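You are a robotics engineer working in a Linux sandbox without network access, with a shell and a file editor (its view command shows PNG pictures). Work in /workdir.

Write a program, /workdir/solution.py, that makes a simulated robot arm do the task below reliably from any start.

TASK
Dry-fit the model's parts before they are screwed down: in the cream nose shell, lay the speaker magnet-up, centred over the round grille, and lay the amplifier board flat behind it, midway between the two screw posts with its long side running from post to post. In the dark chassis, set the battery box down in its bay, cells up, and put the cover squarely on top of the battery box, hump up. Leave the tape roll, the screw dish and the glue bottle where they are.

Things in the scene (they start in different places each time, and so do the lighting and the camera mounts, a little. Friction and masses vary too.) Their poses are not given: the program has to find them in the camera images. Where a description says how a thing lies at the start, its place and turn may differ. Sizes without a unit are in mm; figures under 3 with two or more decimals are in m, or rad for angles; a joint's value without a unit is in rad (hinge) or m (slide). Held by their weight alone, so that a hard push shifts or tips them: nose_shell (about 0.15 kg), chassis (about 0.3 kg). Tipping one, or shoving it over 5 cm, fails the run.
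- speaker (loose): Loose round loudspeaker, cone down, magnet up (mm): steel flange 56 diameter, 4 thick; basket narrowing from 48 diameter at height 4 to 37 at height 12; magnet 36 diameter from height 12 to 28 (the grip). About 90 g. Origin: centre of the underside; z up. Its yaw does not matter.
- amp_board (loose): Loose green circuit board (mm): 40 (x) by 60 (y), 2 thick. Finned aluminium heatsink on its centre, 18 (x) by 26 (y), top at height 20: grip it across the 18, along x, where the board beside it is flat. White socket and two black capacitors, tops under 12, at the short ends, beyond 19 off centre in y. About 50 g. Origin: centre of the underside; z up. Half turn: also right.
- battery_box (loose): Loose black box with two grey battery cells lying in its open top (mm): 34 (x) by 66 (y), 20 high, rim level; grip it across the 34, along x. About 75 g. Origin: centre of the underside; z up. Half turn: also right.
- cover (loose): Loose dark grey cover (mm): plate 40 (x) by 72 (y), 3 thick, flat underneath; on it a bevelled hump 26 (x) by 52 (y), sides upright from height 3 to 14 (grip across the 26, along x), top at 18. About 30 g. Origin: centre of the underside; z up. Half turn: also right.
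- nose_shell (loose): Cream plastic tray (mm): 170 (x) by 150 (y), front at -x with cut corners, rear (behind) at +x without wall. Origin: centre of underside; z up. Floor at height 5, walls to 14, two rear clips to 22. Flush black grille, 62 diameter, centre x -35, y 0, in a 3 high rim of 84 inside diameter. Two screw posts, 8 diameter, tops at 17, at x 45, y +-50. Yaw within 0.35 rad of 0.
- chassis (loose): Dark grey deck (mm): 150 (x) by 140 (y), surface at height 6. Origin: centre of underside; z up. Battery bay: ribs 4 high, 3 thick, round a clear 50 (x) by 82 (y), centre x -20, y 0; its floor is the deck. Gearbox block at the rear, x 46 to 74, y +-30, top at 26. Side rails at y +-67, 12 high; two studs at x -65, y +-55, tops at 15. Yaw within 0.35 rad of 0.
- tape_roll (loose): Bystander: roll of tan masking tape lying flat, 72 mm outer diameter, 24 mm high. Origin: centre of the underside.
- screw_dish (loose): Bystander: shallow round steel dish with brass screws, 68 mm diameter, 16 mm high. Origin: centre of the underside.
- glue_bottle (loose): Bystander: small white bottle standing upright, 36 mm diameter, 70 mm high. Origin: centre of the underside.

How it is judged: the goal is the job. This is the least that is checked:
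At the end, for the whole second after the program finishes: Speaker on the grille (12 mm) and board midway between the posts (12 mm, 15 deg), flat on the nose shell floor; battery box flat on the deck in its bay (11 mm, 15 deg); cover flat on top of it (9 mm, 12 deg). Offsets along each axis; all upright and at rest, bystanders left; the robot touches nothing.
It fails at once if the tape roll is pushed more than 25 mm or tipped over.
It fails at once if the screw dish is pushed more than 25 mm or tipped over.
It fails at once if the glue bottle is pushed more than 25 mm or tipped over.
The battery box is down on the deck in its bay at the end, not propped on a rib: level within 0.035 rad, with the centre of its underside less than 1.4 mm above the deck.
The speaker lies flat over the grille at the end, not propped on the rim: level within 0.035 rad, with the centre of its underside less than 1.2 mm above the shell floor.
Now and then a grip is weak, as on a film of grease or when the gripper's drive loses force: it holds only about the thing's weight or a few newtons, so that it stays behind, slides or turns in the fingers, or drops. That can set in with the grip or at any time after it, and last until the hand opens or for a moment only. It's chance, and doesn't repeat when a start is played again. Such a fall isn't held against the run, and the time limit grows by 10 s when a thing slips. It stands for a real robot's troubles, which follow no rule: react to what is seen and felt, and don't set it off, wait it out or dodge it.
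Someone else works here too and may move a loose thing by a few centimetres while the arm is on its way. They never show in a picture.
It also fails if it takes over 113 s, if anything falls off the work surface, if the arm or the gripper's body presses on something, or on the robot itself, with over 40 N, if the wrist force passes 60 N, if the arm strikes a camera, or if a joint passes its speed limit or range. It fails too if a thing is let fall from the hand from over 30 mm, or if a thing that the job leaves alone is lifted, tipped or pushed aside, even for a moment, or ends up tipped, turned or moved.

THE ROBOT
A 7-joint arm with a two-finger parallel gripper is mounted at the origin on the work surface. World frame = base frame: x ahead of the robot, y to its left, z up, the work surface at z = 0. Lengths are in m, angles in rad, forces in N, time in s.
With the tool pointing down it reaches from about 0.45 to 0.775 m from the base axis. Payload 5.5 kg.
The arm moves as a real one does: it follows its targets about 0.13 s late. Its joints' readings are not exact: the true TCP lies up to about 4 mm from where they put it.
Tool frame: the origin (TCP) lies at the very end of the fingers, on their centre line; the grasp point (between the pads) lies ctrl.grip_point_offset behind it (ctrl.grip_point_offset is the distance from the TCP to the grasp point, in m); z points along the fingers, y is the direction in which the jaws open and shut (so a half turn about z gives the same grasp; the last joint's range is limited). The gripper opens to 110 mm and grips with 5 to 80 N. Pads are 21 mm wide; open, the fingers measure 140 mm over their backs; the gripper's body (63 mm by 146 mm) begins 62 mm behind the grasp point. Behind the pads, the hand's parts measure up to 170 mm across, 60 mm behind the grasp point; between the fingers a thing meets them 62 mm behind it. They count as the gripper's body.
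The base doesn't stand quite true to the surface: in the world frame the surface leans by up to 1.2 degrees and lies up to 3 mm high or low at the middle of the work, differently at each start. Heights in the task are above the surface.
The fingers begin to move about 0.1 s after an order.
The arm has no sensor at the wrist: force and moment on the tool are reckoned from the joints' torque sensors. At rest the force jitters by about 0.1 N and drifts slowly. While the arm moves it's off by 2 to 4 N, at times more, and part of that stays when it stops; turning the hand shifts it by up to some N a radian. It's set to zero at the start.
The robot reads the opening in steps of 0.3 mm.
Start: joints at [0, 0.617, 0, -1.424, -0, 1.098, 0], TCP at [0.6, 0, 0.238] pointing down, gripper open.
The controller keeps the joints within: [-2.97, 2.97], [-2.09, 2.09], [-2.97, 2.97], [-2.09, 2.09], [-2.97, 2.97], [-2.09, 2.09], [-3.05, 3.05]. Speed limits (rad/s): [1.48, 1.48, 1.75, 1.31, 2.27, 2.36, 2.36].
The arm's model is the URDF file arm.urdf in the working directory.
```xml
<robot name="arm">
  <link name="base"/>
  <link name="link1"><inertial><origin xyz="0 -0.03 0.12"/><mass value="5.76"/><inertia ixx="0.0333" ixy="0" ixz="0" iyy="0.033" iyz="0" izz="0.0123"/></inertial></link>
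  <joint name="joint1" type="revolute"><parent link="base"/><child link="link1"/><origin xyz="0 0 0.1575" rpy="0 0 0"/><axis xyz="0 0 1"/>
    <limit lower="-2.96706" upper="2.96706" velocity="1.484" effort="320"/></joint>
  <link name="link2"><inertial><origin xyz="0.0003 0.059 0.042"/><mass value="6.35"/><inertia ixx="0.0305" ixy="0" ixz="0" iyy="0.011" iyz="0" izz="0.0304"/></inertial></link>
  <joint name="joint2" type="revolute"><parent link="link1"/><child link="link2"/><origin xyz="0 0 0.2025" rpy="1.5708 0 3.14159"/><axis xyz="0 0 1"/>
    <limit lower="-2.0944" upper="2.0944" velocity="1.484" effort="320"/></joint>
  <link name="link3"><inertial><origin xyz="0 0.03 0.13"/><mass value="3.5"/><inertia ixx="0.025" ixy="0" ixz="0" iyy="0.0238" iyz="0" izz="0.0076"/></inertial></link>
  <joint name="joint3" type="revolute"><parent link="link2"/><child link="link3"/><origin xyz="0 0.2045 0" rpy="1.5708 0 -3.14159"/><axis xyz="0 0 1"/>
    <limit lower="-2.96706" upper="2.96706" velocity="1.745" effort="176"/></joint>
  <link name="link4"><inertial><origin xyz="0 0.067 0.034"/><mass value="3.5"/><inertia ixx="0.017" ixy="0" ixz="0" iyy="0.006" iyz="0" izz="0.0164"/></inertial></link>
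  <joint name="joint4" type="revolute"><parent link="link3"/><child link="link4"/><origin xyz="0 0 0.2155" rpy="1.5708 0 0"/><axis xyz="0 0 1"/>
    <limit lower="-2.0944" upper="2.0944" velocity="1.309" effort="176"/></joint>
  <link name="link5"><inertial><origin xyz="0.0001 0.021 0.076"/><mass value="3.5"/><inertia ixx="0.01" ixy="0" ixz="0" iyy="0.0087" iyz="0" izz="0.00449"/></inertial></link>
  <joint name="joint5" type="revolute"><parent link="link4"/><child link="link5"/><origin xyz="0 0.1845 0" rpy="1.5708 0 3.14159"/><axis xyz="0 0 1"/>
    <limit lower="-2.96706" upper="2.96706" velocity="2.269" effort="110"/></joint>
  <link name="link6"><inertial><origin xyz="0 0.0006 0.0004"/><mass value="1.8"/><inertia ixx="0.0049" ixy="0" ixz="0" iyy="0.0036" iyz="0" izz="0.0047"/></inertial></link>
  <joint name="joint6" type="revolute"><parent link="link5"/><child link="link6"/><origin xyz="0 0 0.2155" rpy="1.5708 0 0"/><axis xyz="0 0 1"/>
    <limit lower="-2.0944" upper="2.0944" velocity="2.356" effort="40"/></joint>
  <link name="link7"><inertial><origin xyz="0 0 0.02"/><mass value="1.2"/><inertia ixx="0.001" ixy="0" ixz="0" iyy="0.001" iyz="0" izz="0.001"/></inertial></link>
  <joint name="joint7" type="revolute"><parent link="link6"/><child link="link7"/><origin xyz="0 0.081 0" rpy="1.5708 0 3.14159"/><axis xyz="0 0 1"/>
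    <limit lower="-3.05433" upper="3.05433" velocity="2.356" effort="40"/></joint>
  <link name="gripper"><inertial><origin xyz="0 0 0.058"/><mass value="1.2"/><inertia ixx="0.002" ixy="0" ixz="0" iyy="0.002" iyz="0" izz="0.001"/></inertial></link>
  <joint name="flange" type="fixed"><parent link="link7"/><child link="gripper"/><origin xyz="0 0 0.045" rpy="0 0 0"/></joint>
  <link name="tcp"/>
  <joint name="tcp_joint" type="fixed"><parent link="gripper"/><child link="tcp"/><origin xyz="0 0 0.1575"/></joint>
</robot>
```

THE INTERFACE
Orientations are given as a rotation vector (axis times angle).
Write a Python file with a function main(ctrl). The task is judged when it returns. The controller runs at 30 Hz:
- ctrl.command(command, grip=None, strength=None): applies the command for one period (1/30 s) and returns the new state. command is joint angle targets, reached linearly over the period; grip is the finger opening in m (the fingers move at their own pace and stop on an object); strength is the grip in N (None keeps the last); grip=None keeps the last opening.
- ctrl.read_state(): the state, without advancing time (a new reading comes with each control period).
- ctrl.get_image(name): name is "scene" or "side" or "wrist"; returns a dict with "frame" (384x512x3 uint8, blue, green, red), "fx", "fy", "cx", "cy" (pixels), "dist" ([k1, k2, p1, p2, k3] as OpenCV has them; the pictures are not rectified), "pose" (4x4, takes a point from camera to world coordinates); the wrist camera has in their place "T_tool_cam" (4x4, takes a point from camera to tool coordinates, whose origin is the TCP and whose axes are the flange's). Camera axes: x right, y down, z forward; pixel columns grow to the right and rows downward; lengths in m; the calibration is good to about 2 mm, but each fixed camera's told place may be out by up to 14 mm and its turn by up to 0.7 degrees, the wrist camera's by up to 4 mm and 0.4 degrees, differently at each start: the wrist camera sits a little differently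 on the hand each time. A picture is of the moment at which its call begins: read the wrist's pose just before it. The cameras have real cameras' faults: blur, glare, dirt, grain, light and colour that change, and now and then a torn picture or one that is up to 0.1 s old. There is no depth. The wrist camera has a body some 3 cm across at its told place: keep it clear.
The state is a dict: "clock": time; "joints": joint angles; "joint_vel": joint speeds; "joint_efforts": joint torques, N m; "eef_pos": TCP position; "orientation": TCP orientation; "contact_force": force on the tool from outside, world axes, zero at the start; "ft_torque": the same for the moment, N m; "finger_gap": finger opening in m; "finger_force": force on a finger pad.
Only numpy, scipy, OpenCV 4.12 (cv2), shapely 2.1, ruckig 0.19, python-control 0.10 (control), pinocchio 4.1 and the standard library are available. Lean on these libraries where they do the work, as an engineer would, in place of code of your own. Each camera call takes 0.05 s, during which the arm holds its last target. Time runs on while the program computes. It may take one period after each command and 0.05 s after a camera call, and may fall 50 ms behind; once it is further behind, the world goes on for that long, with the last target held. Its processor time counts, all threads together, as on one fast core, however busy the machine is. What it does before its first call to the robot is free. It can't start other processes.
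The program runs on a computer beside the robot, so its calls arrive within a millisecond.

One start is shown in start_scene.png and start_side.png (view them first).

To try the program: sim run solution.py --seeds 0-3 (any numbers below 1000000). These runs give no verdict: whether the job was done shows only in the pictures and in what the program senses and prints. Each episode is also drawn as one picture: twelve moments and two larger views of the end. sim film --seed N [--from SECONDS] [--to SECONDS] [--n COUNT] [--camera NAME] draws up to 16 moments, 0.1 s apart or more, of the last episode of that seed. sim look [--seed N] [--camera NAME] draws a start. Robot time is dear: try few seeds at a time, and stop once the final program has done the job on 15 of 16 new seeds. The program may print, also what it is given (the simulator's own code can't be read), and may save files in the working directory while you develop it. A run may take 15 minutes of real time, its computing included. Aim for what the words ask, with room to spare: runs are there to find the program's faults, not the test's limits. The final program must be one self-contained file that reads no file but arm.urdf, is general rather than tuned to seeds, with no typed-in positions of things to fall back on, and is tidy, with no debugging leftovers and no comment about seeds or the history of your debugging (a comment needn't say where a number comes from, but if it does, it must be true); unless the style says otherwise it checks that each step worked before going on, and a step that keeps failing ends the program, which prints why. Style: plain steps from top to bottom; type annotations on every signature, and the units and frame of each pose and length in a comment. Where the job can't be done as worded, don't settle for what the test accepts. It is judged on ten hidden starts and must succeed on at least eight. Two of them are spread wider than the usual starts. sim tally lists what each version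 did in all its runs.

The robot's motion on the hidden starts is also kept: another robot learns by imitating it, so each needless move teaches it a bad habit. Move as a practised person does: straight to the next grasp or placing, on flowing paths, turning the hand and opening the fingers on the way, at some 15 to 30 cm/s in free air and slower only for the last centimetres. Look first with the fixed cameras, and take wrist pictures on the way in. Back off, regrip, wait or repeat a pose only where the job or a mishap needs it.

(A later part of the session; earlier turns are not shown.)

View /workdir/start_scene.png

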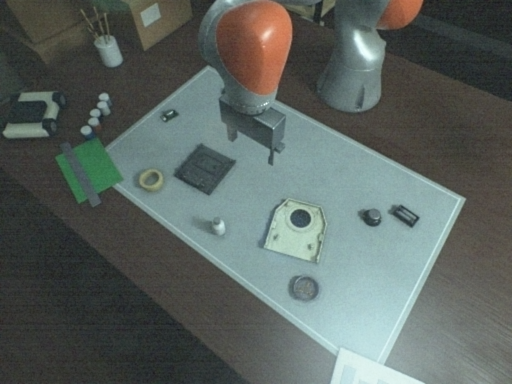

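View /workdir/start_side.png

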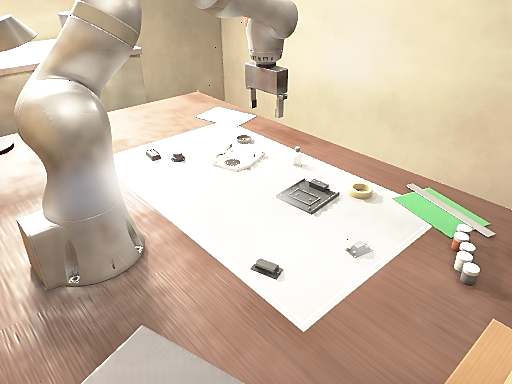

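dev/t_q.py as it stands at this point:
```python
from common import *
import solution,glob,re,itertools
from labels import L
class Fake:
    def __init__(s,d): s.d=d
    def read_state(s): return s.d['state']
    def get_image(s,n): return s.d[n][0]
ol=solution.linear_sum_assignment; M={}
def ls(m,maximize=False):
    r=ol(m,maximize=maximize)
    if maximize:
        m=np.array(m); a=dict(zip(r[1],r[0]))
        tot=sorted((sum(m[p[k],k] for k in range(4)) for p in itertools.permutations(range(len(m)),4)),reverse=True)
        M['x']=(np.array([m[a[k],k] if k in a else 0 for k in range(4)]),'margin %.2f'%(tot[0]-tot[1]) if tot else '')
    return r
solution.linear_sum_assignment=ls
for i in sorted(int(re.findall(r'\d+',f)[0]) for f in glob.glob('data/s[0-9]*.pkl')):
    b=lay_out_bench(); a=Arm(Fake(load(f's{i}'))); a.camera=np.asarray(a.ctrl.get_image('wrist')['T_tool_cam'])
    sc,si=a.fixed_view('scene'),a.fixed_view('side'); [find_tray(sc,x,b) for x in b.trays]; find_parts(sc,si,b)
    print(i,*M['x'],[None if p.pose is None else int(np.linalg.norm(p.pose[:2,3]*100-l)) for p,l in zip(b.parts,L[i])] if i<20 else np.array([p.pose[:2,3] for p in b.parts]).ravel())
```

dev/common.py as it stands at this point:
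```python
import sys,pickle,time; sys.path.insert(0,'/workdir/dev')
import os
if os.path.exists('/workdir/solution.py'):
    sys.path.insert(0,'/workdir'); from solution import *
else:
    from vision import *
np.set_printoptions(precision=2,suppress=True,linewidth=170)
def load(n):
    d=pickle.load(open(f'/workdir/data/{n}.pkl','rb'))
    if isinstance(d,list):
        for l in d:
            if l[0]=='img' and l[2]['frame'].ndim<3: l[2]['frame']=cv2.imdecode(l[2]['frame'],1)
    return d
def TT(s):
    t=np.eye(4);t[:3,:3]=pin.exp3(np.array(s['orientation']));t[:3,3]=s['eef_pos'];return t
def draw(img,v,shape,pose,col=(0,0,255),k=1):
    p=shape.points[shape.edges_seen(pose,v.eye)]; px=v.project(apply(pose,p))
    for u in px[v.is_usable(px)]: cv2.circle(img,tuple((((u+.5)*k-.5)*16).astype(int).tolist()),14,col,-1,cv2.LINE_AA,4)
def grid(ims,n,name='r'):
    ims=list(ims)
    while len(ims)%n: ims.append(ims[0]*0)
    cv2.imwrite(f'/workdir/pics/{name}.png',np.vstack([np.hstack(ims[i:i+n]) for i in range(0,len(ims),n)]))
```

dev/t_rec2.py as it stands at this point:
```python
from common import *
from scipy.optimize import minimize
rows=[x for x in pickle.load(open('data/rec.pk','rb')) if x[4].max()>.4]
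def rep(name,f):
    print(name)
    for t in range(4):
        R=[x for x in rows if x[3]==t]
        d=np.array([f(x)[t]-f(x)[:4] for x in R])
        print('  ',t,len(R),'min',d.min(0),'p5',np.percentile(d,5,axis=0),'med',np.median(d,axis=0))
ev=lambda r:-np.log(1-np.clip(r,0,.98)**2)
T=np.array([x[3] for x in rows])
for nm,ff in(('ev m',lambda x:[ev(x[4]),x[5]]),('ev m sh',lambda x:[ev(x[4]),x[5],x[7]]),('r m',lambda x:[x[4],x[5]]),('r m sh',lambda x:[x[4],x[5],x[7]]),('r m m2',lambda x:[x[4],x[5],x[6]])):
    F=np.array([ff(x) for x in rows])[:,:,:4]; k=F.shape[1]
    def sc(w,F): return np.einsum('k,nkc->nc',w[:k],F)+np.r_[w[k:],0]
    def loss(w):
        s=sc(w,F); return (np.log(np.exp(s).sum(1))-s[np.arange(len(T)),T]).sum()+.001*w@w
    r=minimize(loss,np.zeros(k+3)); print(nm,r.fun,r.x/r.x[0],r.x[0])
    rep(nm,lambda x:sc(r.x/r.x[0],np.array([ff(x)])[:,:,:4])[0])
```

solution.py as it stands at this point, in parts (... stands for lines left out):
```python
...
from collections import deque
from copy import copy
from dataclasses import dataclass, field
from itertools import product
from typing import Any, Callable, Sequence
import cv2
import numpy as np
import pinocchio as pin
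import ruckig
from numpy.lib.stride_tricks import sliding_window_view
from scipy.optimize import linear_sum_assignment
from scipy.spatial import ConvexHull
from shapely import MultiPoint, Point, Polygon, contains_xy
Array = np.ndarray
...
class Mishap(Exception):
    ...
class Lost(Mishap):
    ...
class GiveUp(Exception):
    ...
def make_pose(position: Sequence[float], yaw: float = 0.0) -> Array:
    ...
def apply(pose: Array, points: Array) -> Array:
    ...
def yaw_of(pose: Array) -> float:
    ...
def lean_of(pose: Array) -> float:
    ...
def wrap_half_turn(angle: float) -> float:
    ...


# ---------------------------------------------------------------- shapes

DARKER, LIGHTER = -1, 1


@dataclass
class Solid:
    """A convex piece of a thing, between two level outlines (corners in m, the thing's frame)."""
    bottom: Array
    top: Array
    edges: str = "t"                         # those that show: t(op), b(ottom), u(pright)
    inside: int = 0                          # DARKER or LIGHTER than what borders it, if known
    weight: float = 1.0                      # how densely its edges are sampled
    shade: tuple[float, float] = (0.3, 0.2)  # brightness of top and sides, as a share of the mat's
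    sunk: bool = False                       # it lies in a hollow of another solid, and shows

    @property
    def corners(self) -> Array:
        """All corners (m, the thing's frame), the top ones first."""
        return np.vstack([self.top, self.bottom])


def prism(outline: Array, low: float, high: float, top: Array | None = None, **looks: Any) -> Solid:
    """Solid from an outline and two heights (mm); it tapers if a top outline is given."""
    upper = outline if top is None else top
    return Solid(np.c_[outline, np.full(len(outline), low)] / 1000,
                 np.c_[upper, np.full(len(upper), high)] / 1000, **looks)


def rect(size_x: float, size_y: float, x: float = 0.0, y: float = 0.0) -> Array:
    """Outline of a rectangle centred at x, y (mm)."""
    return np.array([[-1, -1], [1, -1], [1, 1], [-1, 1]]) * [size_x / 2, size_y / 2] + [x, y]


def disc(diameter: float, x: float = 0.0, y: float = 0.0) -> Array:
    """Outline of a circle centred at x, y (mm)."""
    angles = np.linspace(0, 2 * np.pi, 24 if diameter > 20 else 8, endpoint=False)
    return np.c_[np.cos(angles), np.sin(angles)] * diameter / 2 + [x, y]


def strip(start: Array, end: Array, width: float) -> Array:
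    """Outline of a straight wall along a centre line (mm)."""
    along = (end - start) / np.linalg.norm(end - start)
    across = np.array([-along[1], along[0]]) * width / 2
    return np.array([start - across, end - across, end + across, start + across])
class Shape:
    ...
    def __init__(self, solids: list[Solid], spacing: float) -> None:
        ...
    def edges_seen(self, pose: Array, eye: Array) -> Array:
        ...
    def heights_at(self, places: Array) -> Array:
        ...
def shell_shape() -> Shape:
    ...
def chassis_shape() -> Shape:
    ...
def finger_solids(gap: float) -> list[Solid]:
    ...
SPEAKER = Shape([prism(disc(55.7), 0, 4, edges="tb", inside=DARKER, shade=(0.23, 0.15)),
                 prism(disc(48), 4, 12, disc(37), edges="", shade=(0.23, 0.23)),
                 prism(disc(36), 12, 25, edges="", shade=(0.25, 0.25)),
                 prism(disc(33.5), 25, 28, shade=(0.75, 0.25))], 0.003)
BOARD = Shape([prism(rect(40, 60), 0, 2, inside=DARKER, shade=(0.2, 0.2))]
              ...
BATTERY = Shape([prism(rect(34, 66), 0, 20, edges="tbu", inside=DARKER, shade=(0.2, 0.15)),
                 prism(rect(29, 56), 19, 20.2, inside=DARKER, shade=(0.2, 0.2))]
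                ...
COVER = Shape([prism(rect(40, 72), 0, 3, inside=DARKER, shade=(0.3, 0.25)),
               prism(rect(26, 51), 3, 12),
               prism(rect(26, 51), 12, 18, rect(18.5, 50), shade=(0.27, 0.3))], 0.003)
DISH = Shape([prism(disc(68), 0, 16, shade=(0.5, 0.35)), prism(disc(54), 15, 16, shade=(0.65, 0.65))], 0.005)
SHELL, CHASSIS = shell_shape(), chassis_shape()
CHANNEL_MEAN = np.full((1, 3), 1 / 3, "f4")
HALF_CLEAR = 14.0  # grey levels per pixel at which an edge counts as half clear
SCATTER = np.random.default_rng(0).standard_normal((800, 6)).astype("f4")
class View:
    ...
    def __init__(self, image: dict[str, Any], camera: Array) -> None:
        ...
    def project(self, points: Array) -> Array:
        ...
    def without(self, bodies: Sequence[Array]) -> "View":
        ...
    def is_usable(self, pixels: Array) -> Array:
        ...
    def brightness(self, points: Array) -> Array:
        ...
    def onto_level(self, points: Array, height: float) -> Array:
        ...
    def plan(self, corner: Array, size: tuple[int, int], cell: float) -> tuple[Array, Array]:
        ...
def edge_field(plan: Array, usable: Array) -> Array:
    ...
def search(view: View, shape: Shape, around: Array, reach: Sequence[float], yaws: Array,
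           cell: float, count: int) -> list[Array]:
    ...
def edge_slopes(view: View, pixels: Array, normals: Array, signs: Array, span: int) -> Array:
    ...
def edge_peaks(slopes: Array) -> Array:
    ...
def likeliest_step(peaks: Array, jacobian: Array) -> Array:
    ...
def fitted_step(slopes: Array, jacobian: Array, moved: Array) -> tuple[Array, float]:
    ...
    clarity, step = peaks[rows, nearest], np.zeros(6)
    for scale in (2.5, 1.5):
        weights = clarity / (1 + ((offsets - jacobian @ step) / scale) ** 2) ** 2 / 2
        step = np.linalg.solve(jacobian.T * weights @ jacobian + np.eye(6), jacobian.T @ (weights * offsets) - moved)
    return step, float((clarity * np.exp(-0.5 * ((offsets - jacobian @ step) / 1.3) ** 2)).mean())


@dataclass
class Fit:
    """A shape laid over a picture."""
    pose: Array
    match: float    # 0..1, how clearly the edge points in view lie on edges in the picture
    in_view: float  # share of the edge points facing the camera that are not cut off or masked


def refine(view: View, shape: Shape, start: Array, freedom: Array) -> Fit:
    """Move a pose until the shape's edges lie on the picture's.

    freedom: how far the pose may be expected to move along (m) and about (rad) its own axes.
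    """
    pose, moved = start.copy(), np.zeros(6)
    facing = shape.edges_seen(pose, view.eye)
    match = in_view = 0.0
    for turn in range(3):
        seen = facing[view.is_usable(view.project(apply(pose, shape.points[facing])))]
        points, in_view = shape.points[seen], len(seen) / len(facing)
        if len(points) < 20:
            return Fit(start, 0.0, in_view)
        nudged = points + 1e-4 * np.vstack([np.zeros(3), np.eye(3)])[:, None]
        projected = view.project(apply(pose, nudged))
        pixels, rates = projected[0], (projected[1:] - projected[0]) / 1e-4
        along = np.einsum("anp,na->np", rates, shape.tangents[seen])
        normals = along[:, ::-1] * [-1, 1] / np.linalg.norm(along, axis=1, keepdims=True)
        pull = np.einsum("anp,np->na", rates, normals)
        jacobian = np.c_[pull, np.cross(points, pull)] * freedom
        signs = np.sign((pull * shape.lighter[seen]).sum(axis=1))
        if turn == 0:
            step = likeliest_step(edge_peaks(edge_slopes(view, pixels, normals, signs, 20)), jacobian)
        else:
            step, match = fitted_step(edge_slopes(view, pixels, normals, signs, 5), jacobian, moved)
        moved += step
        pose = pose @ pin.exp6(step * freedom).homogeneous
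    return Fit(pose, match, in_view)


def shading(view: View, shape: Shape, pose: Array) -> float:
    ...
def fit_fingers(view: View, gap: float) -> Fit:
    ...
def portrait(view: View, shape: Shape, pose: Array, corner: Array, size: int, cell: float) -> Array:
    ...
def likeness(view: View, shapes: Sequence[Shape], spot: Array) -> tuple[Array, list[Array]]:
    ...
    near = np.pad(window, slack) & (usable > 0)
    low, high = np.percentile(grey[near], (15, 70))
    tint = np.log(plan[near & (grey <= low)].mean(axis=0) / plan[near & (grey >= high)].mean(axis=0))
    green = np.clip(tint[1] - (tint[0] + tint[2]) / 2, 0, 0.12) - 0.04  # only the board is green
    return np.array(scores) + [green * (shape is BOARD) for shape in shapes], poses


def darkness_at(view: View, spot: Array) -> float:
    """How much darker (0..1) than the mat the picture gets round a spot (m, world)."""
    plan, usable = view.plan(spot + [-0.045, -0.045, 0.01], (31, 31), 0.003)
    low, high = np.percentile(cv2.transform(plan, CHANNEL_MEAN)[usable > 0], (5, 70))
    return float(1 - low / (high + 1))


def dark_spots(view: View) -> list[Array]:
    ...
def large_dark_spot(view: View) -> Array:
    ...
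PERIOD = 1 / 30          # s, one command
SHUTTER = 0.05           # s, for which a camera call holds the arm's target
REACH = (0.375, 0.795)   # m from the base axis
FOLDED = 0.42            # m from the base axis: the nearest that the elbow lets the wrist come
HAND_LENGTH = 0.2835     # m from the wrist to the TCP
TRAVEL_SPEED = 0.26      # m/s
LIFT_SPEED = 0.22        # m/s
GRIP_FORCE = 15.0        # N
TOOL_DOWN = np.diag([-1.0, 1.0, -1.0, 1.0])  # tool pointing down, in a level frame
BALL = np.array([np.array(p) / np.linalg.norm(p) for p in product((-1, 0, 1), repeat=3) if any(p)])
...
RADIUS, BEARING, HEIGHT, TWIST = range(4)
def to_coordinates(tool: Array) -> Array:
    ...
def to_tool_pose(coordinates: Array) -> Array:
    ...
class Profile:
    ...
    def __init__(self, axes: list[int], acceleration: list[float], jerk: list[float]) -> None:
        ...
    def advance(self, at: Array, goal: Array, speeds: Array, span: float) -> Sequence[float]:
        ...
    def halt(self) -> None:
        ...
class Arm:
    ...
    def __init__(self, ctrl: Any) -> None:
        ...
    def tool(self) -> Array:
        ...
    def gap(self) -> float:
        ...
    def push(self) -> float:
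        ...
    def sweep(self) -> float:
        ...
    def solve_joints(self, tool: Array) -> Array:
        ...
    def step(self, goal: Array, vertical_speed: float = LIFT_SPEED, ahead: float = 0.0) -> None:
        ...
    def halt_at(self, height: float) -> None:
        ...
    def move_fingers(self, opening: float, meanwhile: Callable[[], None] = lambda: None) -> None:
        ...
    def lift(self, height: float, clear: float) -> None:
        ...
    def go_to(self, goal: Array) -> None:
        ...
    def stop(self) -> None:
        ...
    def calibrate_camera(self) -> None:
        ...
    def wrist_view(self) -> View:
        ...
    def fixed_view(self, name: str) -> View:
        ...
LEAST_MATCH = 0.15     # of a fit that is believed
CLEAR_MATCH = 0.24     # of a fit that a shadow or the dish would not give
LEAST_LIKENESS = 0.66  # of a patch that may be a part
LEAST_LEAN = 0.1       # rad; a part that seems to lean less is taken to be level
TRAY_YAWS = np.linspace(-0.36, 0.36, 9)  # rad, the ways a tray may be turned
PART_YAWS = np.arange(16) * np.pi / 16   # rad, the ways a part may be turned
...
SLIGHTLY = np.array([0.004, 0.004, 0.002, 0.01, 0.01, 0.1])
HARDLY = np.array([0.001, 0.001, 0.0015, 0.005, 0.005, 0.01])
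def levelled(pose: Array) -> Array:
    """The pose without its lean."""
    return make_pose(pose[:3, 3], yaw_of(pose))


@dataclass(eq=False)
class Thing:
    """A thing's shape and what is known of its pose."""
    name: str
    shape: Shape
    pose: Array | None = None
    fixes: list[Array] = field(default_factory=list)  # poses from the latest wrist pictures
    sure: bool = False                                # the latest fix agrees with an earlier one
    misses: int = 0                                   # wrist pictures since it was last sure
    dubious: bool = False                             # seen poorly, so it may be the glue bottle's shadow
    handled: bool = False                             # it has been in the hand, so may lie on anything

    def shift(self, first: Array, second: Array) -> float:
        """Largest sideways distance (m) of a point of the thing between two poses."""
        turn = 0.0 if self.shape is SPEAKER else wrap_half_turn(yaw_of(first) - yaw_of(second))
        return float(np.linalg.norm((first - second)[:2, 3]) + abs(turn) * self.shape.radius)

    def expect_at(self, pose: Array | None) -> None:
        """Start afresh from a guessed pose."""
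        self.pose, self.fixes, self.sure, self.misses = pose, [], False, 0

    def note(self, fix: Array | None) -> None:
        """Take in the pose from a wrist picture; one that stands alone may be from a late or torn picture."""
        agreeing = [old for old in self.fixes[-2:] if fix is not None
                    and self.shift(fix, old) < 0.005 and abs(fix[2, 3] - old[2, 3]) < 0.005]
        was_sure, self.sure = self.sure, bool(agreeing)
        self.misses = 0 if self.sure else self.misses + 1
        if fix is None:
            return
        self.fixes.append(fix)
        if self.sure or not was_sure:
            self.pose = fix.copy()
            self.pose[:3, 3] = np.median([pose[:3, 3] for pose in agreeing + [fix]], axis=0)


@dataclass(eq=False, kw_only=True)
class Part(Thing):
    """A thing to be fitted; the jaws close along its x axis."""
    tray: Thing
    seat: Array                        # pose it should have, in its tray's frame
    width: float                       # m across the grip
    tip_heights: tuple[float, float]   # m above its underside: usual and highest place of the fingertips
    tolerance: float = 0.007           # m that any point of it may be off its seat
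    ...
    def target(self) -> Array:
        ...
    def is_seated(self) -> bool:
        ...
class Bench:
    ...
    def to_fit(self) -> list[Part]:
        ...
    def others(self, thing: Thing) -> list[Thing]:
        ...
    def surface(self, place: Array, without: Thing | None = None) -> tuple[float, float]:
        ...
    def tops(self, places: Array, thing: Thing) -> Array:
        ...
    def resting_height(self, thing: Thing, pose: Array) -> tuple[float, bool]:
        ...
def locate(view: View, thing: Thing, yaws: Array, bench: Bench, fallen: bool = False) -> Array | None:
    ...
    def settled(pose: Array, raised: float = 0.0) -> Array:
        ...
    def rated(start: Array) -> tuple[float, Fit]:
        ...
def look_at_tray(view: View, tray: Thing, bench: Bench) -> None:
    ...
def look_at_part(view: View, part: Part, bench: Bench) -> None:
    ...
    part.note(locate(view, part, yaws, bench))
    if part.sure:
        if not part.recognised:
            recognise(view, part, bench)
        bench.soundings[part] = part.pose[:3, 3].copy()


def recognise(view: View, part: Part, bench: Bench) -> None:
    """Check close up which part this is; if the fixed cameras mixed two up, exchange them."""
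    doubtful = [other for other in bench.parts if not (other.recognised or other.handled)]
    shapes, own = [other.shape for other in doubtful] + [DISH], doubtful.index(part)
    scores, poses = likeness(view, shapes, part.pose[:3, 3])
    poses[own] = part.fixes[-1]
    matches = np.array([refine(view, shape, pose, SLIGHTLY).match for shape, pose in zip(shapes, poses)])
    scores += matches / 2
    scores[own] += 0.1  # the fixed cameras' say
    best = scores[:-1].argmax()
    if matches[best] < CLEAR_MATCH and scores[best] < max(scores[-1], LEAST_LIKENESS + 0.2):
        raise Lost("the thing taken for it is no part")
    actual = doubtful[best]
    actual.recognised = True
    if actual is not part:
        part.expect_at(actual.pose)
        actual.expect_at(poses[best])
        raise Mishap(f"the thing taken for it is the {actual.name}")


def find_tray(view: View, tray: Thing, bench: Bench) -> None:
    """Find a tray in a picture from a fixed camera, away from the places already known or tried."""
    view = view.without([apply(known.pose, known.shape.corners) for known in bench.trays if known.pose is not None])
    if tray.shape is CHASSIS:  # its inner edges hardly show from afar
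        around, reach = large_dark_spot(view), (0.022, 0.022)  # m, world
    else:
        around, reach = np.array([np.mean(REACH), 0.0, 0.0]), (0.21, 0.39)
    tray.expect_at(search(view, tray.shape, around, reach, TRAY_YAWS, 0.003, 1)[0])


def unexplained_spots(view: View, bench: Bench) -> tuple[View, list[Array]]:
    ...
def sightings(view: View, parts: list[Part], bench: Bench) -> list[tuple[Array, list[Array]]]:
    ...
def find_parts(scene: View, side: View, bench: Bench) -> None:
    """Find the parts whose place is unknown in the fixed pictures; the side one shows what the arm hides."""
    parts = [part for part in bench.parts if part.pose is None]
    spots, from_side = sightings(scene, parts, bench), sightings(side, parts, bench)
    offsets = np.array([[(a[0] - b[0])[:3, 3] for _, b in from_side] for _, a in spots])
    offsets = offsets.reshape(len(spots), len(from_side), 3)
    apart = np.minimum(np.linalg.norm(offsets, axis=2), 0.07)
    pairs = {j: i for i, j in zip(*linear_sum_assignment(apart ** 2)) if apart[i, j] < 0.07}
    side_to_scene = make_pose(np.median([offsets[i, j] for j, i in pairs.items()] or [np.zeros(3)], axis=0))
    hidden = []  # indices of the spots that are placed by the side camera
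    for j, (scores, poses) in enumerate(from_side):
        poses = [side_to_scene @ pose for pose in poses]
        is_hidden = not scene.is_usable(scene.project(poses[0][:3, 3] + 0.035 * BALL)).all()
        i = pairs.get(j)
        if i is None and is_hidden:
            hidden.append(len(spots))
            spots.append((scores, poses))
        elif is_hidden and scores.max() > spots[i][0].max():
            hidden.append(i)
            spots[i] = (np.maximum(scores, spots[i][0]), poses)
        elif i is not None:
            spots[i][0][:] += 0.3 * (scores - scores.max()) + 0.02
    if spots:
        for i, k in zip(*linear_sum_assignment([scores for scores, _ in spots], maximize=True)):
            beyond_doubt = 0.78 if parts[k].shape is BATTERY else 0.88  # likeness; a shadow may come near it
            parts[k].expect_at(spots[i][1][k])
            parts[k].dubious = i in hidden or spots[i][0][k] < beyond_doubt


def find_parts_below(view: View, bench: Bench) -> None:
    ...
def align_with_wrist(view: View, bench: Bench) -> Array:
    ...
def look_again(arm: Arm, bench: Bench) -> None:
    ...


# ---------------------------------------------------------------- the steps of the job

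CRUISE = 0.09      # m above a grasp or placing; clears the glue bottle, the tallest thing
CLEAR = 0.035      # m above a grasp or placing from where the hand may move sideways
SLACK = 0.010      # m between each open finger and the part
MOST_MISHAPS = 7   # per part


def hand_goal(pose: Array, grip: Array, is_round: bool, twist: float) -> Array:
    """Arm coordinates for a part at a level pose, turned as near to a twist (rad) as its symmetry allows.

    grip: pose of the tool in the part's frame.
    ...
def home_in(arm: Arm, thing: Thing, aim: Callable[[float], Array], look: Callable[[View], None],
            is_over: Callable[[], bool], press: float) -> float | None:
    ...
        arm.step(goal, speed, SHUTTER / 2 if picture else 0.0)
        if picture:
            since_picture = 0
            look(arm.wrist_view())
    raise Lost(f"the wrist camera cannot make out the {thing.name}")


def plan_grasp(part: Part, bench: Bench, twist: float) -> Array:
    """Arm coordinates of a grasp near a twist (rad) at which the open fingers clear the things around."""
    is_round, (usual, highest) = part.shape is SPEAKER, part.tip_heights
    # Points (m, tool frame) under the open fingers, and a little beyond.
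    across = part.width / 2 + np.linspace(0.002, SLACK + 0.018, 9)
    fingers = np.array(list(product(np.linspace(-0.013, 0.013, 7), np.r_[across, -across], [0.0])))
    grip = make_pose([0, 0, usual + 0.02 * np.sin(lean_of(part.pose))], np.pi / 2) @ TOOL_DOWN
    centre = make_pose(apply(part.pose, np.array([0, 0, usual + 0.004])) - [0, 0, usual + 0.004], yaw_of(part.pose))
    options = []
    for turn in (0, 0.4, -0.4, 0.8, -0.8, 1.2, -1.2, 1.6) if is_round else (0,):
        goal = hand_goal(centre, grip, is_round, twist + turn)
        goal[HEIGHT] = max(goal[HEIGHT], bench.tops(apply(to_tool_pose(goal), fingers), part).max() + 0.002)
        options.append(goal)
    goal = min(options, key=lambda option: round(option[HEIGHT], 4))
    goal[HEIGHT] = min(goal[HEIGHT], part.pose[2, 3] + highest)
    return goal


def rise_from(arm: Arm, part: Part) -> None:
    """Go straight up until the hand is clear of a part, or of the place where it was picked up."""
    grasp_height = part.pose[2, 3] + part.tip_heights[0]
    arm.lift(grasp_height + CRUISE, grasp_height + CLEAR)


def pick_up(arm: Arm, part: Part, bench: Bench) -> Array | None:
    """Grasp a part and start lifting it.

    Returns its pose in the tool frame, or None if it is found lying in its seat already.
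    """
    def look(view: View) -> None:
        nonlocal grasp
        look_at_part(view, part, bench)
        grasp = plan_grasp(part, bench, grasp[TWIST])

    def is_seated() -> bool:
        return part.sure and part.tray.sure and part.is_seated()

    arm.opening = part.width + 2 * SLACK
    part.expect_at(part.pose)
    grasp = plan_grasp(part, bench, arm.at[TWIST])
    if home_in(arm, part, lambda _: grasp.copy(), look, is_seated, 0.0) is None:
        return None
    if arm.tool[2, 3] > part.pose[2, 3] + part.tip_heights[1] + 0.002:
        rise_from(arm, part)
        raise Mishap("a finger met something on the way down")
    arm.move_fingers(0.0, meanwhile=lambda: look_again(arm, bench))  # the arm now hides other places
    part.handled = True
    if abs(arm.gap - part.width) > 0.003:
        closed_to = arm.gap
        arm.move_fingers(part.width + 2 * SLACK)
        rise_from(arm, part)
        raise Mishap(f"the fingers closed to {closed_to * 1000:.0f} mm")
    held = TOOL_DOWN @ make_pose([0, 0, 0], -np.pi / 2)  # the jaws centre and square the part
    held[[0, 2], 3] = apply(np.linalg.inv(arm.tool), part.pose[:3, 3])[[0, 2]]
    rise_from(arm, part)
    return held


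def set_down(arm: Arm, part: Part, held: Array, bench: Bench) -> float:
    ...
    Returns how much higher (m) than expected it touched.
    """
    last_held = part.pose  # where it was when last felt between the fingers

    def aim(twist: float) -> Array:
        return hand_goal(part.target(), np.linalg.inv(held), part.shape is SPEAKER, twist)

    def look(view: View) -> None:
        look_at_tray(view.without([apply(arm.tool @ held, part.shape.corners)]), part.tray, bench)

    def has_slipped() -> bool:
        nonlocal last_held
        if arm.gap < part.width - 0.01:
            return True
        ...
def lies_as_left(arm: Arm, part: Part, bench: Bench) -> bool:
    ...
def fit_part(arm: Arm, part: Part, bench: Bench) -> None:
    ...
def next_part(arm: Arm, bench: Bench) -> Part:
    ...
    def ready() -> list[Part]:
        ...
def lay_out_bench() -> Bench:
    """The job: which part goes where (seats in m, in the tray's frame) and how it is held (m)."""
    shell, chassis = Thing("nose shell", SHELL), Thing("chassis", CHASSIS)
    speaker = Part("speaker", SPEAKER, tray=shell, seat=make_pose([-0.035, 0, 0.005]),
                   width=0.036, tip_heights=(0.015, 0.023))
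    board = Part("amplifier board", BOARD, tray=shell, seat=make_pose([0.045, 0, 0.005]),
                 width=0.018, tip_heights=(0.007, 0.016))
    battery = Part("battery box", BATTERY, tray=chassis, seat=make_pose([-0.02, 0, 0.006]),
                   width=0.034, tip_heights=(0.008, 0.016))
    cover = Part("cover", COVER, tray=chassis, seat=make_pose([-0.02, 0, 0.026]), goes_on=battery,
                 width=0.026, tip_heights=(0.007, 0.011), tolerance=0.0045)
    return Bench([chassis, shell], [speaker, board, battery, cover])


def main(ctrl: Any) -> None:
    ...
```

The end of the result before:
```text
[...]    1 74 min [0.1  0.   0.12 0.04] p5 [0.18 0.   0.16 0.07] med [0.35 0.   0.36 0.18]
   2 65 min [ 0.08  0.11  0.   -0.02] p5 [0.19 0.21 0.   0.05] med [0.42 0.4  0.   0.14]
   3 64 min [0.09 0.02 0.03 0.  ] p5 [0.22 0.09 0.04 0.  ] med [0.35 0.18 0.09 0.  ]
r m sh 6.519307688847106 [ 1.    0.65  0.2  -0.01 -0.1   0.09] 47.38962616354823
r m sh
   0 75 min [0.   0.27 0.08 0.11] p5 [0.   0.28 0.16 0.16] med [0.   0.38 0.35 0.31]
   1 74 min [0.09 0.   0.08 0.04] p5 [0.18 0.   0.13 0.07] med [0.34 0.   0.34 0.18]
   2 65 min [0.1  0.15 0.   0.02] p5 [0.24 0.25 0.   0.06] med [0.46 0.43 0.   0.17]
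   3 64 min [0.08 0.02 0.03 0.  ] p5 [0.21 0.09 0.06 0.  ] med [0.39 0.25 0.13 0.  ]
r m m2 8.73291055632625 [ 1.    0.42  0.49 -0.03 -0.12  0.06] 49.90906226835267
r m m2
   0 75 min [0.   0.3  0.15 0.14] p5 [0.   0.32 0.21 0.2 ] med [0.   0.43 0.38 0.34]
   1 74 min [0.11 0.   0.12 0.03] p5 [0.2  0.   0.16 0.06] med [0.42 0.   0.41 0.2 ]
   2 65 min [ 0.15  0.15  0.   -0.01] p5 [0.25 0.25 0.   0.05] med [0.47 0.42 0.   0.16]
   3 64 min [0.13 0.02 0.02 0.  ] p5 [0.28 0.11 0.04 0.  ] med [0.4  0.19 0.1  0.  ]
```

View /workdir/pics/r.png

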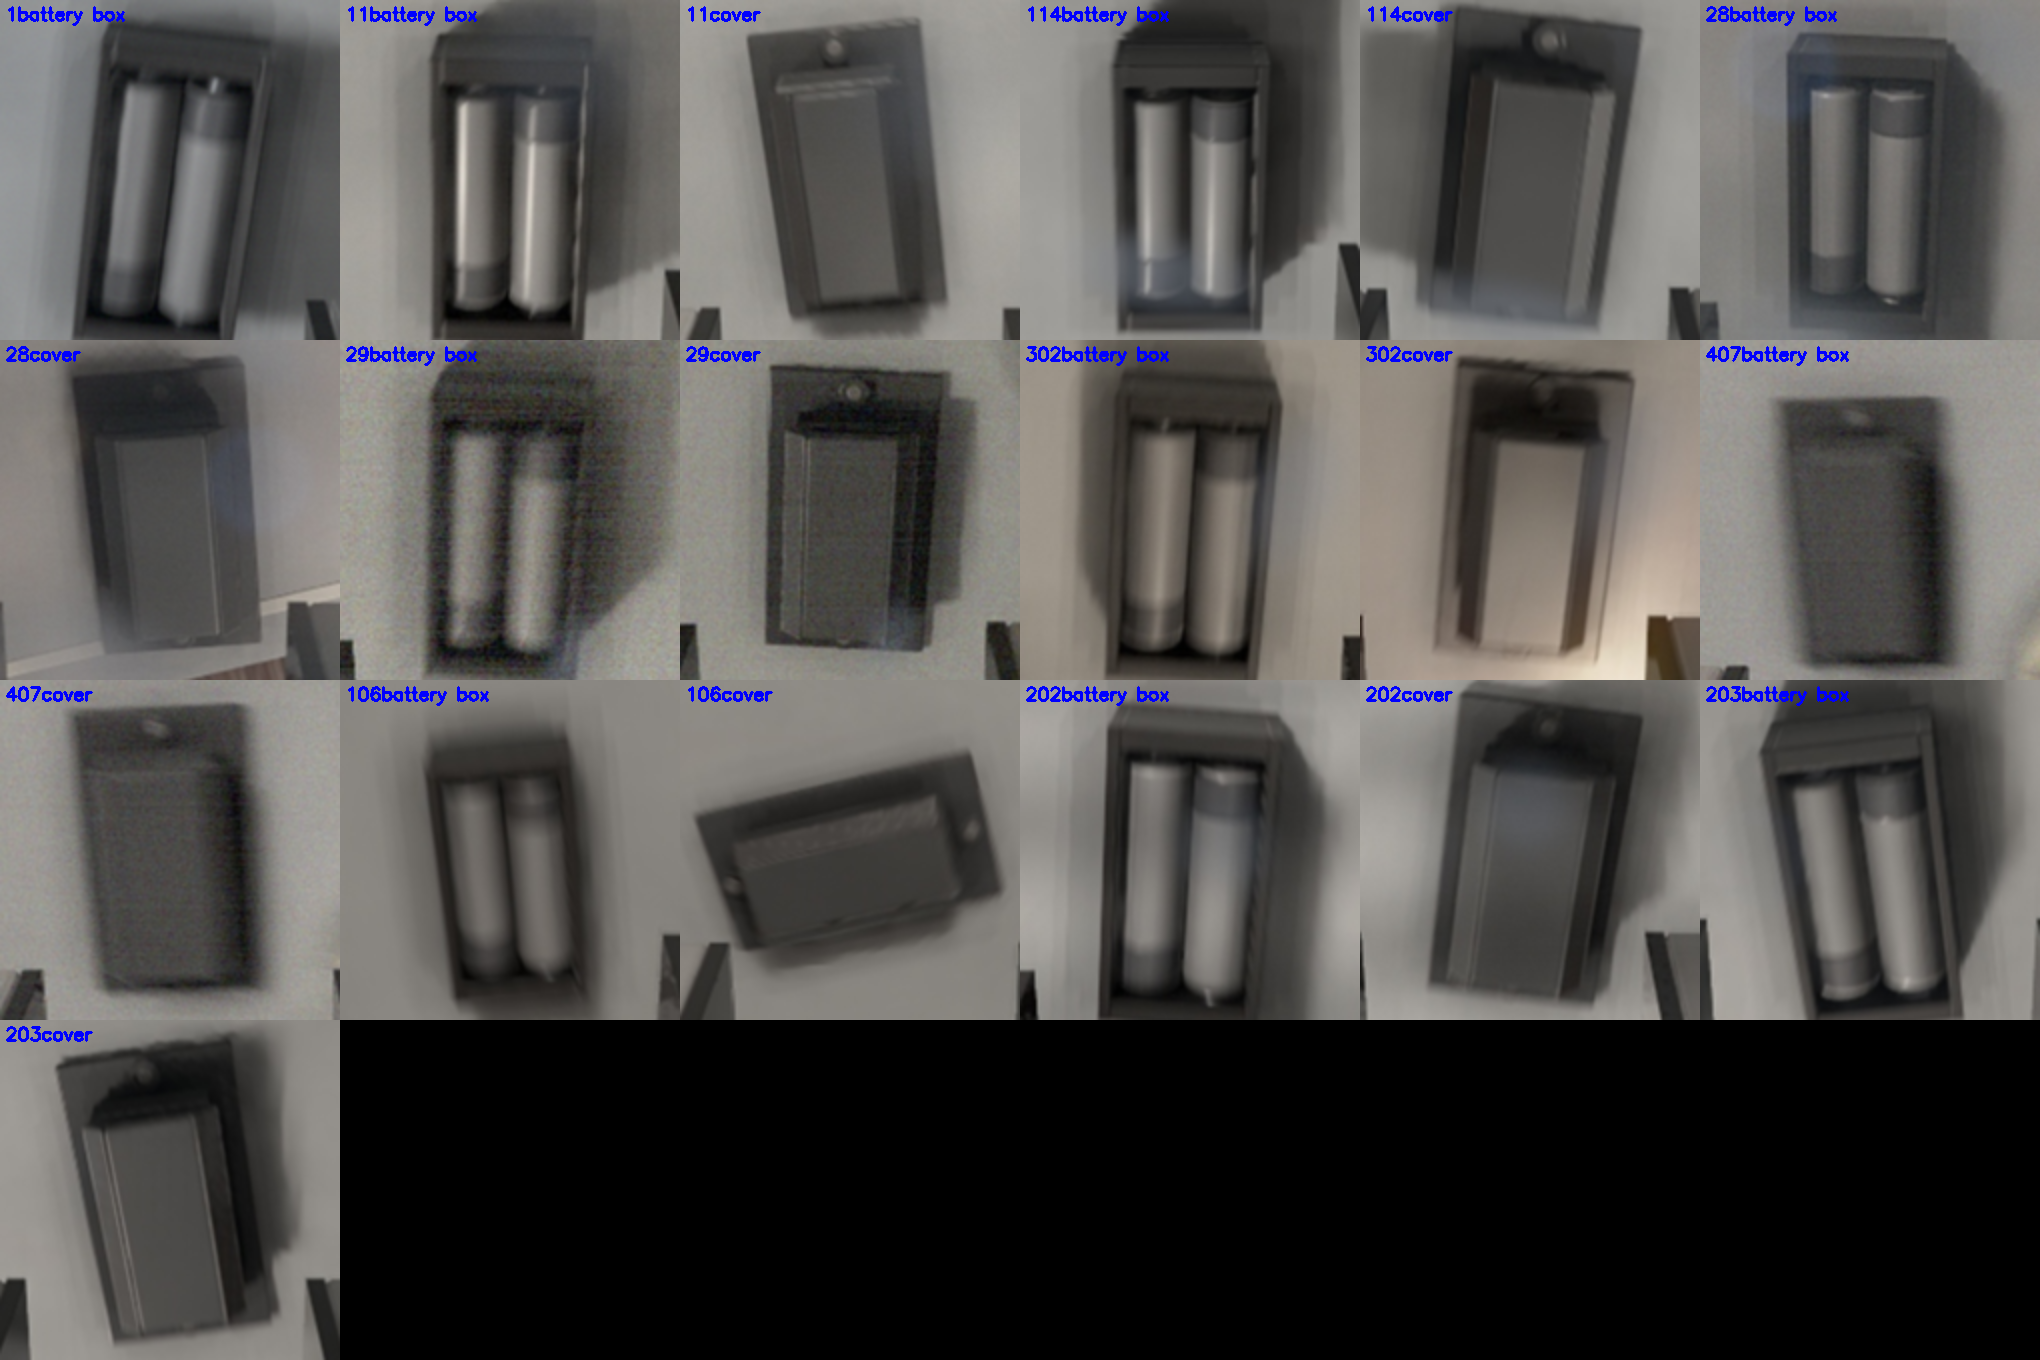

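```bash
cd /workdir; export OMP_NUM_THREADS=1 OPENBLAS_NUM_THREADS=1; python3 dev/t_q.py > /tmp/q_old.txt; cat > /tmp/e.py <<'E'
exec(open('dev/ed.py').read())
rep('''def darkness_at(''','''def evidence(likenesses: Array) -> Array:
    """Likenesses on a scale on which they can be added: the last bit of resemblance counts for most."""
    return -np.log(1 - np.clip(likenesses, 0, 0.98) ** 2)


def darkness_at(''')
between('def recognise(','def find_tray(','''def undo_mix_up(part: Part, actual: Part, pose: Array) -> Mishap:
    """Record that the thing taken for a part, at a pose, is actually another. Returns the mishap to report."""
    part.expect_at(None if actual.dubious else actual.pose)
    actual.expect_at(pose)
    part.recognised, actual.recognised = False, True
    return Mishap(f"the thing taken for it is the {actual.name}")


def recognise(view: View, part: Part, bench: Bench) -> None:
    """Check close up which part this is, as the fixed cameras may have mixed two up."""
    doubtful = [other for other in bench.parts if not (other.recognised or other.handled)]
    shapes, own = [other.shape for other in doubtful] + [DISH], doubtful.index(part)
    likenesses, poses = likeness(view, shapes, part.pose[:3, 3])
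    poses[own] = part.fixes[-1]
    matches = np.array([refine(view, shape, pose, SLIGHTLY).match for shape, pose in zip(shapes, poses)])
    allowances = {BATTERY: 0.25, BOARD: -0.45}  # the box's portrait is poor; the board's edges also fit the cover
    scores = evidence(likenesses) + 2 * matches + [allowances.get(shape, 0.0) for shape in shapes]
    scores[own] += 0.1  # the fixed cameras' say
    best = scores[:-1].argmax()
    if matches[best] < CLEAR_MATCH and (likenesses[best] < LEAST_LIKENESS or scores[best] < scores[-1]):
        raise Lost("the thing taken for it is no part")
    if best != own:
        raise undo_mix_up(part, doubtful[best], poses[best])
    part.recognised = True


''')
rep('''        for i, k in zip(*linear_sum_assignment([scores for scores, _ in spots], maximize=True)):
            beyond_doubt = 0.78 if parts[k].shape is BATTERY else 0.88  # likeness; a shadow may come near it
            parts[k].expect_at(spots[i][1][k])
            parts[k].dubious = i in hidden or spots[i][0][k] < beyond_doubt
''','''        for i, k in zip(*linear_sum_assignment([evidence(scores) for scores, _ in spots], maximize=True)):
            scores, poses = spots[i]
            beyond_doubt = 0.78 if parts[k].shape is BATTERY else 0.88  # likeness; a shadow may come near it
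            parts[k].expect_at(poses[k])
            parts[k].dubious = i in hidden or scores[k] < max(beyond_doubt, scores.max() - 0.05)
''')
rep('''    tolerance: float = 0.007           # m that any''','''    leeway: float = 0.0                # m by which the grip may be moved along its long side
    tolerance: float = 0.007           # m that any''')
rep('''width=0.034, tip_heights=(0.008, 0.016))''','''width=0.034, tip_heights=(0.008, 0.016), leeway=0.014)''')
rep('''tip_heights=(0.007, 0.011), tolerance''','''tip_heights=(0.007, 0.011), leeway=0.014, tolerance''')
rep('''MOST_MISHAPS = 7 ''','''TIGHT = 0.004      # m, the same where there is little room
MOST_MISHAPS = 7 ''')
between('def plan_grasp(','def rise_from(','''@dataclass
class Grasp:
    """A way to take hold of a part."""
    goal: Array           # arm coordinates
    slide: float = 0.0    # m from the part's middle, along the tool's x axis
    slack: float = SLACK  # m between each open finger and the part


def plan_grasp(part: Part, bench: Bench, last: Grasp) -> Grasp:
    """A grasp at which the open fingers clear the things around, as like the last one planned as may be."""
    is_round, (usual, highest) = part.shape is SPEAKER, part.tip_heights
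    grip = make_pose([0, 0, usual + 0.02 * np.sin(lean_of(part.pose))], np.pi / 2) @ TOOL_DOWN
    centre = make_pose(apply(part.pose, np.array([0, 0, usual + 0.004])) - [0, 0, usual + 0.004], yaw_of(part.pose))
    slides = dict.fromkeys([last.slide, *part.leeway * np.array([0, 0.5, -0.5, 1, -1])])
    turns = (0, 0.4, -0.4, 0.8, -0.8, 1.2, -1.2, 1.6) if is_round else (0,)
    options = []
    for slack, slide, turn in product(dict.fromkeys([last.slack, TIGHT]), slides, turns):
        goal = hand_goal(centre, grip, is_round, last.goal[TWIST] + turn)
        along = to_tool_pose(goal)[:3, 0] * [1, 1, 0]
        goal = hand_goal(make_pose(slide * along) @ centre, grip, is_round, goal[TWIST])
        # Points (m, tool frame) under the open fingers, and a little beyond.
        across = part.width / 2 + np.linspace(0.002, slack + 0.018, 10)
        fingers = np.array(list(product(np.linspace(-0.013, 0.013, 7), np.r_[across, -across], [0.0])))
        clear = bench.tops(apply(to_tool_pose(goal), fingers), part).max() + 0.002  # m, world
        if clear <= goal[HEIGHT]:
            return Grasp(goal, slide, slack)
        goal[HEIGHT] = clear
        options.append(Grasp(goal, slide, slack))
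    grasp = min(options, key=lambda option: round(option.goal[HEIGHT], 3))
    grasp.goal[HEIGHT] = min(grasp.goal[HEIGHT], part.pose[2, 3] + highest)
    return grasp


''')
between('''    def look(view: View) -> None:
        nonlocal grasp''','''    held = TOOL_DOWN @''','''    def aim(_: float) -> Array:
        arm.opening = part.width + 2 * grasp.slack
        return grasp.goal.copy()

    def look(view: View) -> None:
        nonlocal grasp
        look_at_part(view, part, bench)
        grasp = plan_grasp(part, bench, grasp)

    def is_seated() -> bool:
        return part.sure and part.tray.sure and part.is_seated()

    part.expect_at(part.pose)
    grasp = plan_grasp(part, bench, Grasp(arm.at))
    if home_in(arm, part, aim, look, is_seated, 0.0) is None:
        return None
    if arm.tool[2, 3] > part.pose[2, 3] + part.tip_heights[1] + 0.002:
        rise_from(arm, part)
        raise Mishap("a finger met something on the way down")
    arm.move_fingers(0.0, meanwhile=lambda: look_again(arm, bench))  # the arm now hides other places
    closed_to = arm.gap
    if abs(closed_to - part.width) > 0.003:
        arm.move_fingers(part.width + 2 * grasp.slack)
        rise_from(arm, part)
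        for other in bench.parts:
            if not (part.handled or other.handled) and abs(closed_to - other.width) < 0.001:
                raise undo_mix_up(part, other, part.pose)
        part.handled = True
        raise Mishap(f"the fingers closed to {closed_to * 1000:.0f} mm")
    part.handled = True
''')
save()
E
python3 /tmp/e.py; python3 dev/t_q.py > /tmp/q_new.txt; cat /tmp/q_new.txt; diff <(sed 's/.*margin [0-9.]*//' /tmp/q_old.txt) <(sed 's/.*margin [0-9.]*//' /tmp/q_new.txt)
cat > dev/t_rec4.py <<'E'
from common import *
rows=[x for x in pickle.load(open('data/rec.pk','rb')) if x[4].max()>.4]
keep=lost=swapbad=n=0
for x in rows:
    t=x[3]
    for own in range(4):
        m=x[5].copy(); m[own]=max(m[own],x[6][own]); s=evidence(x[4])+2*m+[0,-.45,.25,0,0]; s[own]+=.1; b=s[:4].argmax()
        l=m[b]<CLEAR_MATCH and (x[4][b]<LEAST_LIKENESS or s[b]<s[4])
        if b!=t or l: print(x[0],'%.1f %.3f'%x[1:3],'true',t,'own',own,'best',b,'lost',l,s)
print(len(rows)*4)
E
python3 dev/t_rec4.py
```

```text
0 [1.52 2.56 0.89 3.23] margin 1.19 [0, 1, 1, 0]
1 [1.85 3.23 1.98 2.13] margin 2.20 [1, 0, 1, 3]
2 [2.05 3.23 1.73 1.2 ] margin 0.73 [1, 1, 1, 0]
3 [1.68 3.23 0.8  3.15] margin 1.31 [1, 1, 1, 0]
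4 [2.1  3.23 0.94 2.97] margin 2.02 [1, 1, 0, 0]
5 [1.59 2.08 1.74 3.23] margin 1.11 [3, 2, 1, 1]
6 [1.5  0.83 1.92 1.2 ] margin 0.63 [1, 1, 0, 1]
7 [2.43 3.08 1.34 2.64] margin 2.25 [0, 0, 1, 1]
8 [1.74 2.44 1.97 3.23] margin 1.76 [1, 1, 1, 1]
9 [1.85 3.23 1.79 2.29] margin 2.00 [1, 1, 1, 2]
10 [2.99 2.83 1.59 2.74] margin 2.64 [1, 1, 1, 1]
11 [1.82 2.61 0.   2.94]  [1, 0, None, 0]
12 [1.63 1.96 2.68 1.39] margin 1.08 [1, 1, 0, 1]
13 [2.12 3.23 0.69 3.23] margin 1.76 [1, 0, 1, 0]
14 [3.07 2.03 2.39 3.23] margin 2.93 [1, 4, 0, 1]
15 [1.51 3.23 2.2  1.54] margin 0.74 [1, 0, 0, 1]
16 [2.27 1.75 3.04 1.17] margin 1.39 [1, 1, 0, 1]
17 [2.31 3.22 1.04 3.16] margin 2.07 [1, 0, 2, 1]
18 [2.36 1.63 1.1  1.57] margin 0.77 [0, 1, 1, 1]
19 [3.23 2.23 1.64 3.23] margin 2.75 [1, 1, 2, 0]
20 [2.03 2.72 1.77 3.11] margin 1.49 [ 0.49  0.23  0.34 -0.31  0.35  0.29  0.47 -0.38]
21 [2.43 1.84 1.82 3.23] margin 1.94 [ 0.39  0.27  0.43 -0.22  0.51  0.38  0.57 -0.29]
22 [1.89 1.93 1.2  2.05] margin 0.81 [ 0.41 -0.22  0.46  0.31  0.52 -0.28  0.38  0.33]
23 [2.33 3.23 1.58 3.23] margin 2.34 [ 0.3  -0.32  0.49 -0.37  0.52  0.47  0.44  0.25]
24 [3.1  2.59 2.17 3.23] margin 3.00 [ 0.52 -0.44  0.32 -0.3   0.44  0.42  0.56  0.34]
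25 [2.35 2.25 1.89 2.66] margin 2.22 [ 0.39 -0.43  0.54  0.3   0.32  0.33  0.57 -0.26]
26 [2.52 3.23 1.26 1.38] margin 1.13 [ 0.5   0.36  0.36  0.42  0.61 -0.37  0.46 -0.27]
27 [1.3  2.15 1.64 3.23] margin 0.92 [ 0.51  0.27  0.39  0.38  0.43 -0.2   0.62 -0.26]
28 [2.22 2.63 0.97 2.9 ] margin 0.44 [ 0.53 -0.35  0.41 -0.29  0.33  0.32  0.5   0.49]
29 [1.69 1.79 2.26 3.08] margin 1.25 [ 0.58  0.26  0.41 -0.3   0.5  -0.41  0.45  0.25]
106 [2.41 3.23 0.88 1.97] margin 1.63 [ 0.57  0.29  0.35  0.39  0.52 -0.34  0.41 -0.33]
107 [2.17 2.75 1.12 3.23] margin 2.03 [ 0.52 -0.37  0.38 -0.33  0.34  0.29  0.44  0.37]
114 [1.88 2.09 1.18 1.52] margin 1.05 [ 0.61 -0.37  0.42  0.34  0.36  0.43  0.38 -0.3 ]
202 [2.07 3.23 1.05 2.43] margin 1.42 [ 0.49 -0.27  0.53  0.39  0.4   0.24  0.31 -0.41]
203 [1.62 2.62 0.76 1.71] margin 1.04 [ 0.44  0.2   0.54 -0.44  0.44 -0.26  0.48  0.39]
407 [3.17 1.69 0.57 2.35] margin 0.17 [ 0.52 -0.33  0.38  0.3   0.34 -0.28  0.44  0.34]
12c12
< 11 [0.92 0.96 0.   0.97]  [1, 0, None, 0]
---
> 11 [1.82 2.61 0.   2.94]  [1, 0, None, 0]
36c36
<  [ 0.52 -0.33  0.38  0.3   0.45  0.34  0.7   0.24]
---
>  [ 0.52 -0.33  0.38  0.3   0.34 -0.28  0.44  0.34]
106 26.4 0.091 true 3 own 0 best 2 lost False [1.09 1.13 2.83 2.81 0.89]
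106 26.4 0.091 true 3 own 1 best 2 lost False [0.99 1.3  2.83 2.81 0.89]
106 26.4 0.091 true 3 own 2 best 2 lost False [0.99 1.13 2.96 2.81 0.89]
114 17.6 0.092 true 2 own 3 best 3 lost False [0.68 0.38 1.12 1.23 0.64]
114 17.8 0.072 true 2 own 3 best 3 lost False [0.81 0.49 1.08 1.37 0.66]
28 10.8 0.074 true 2 own 3 best 3 lost False [0.83 0.57 1.49 1.55 0.95]
1112
```

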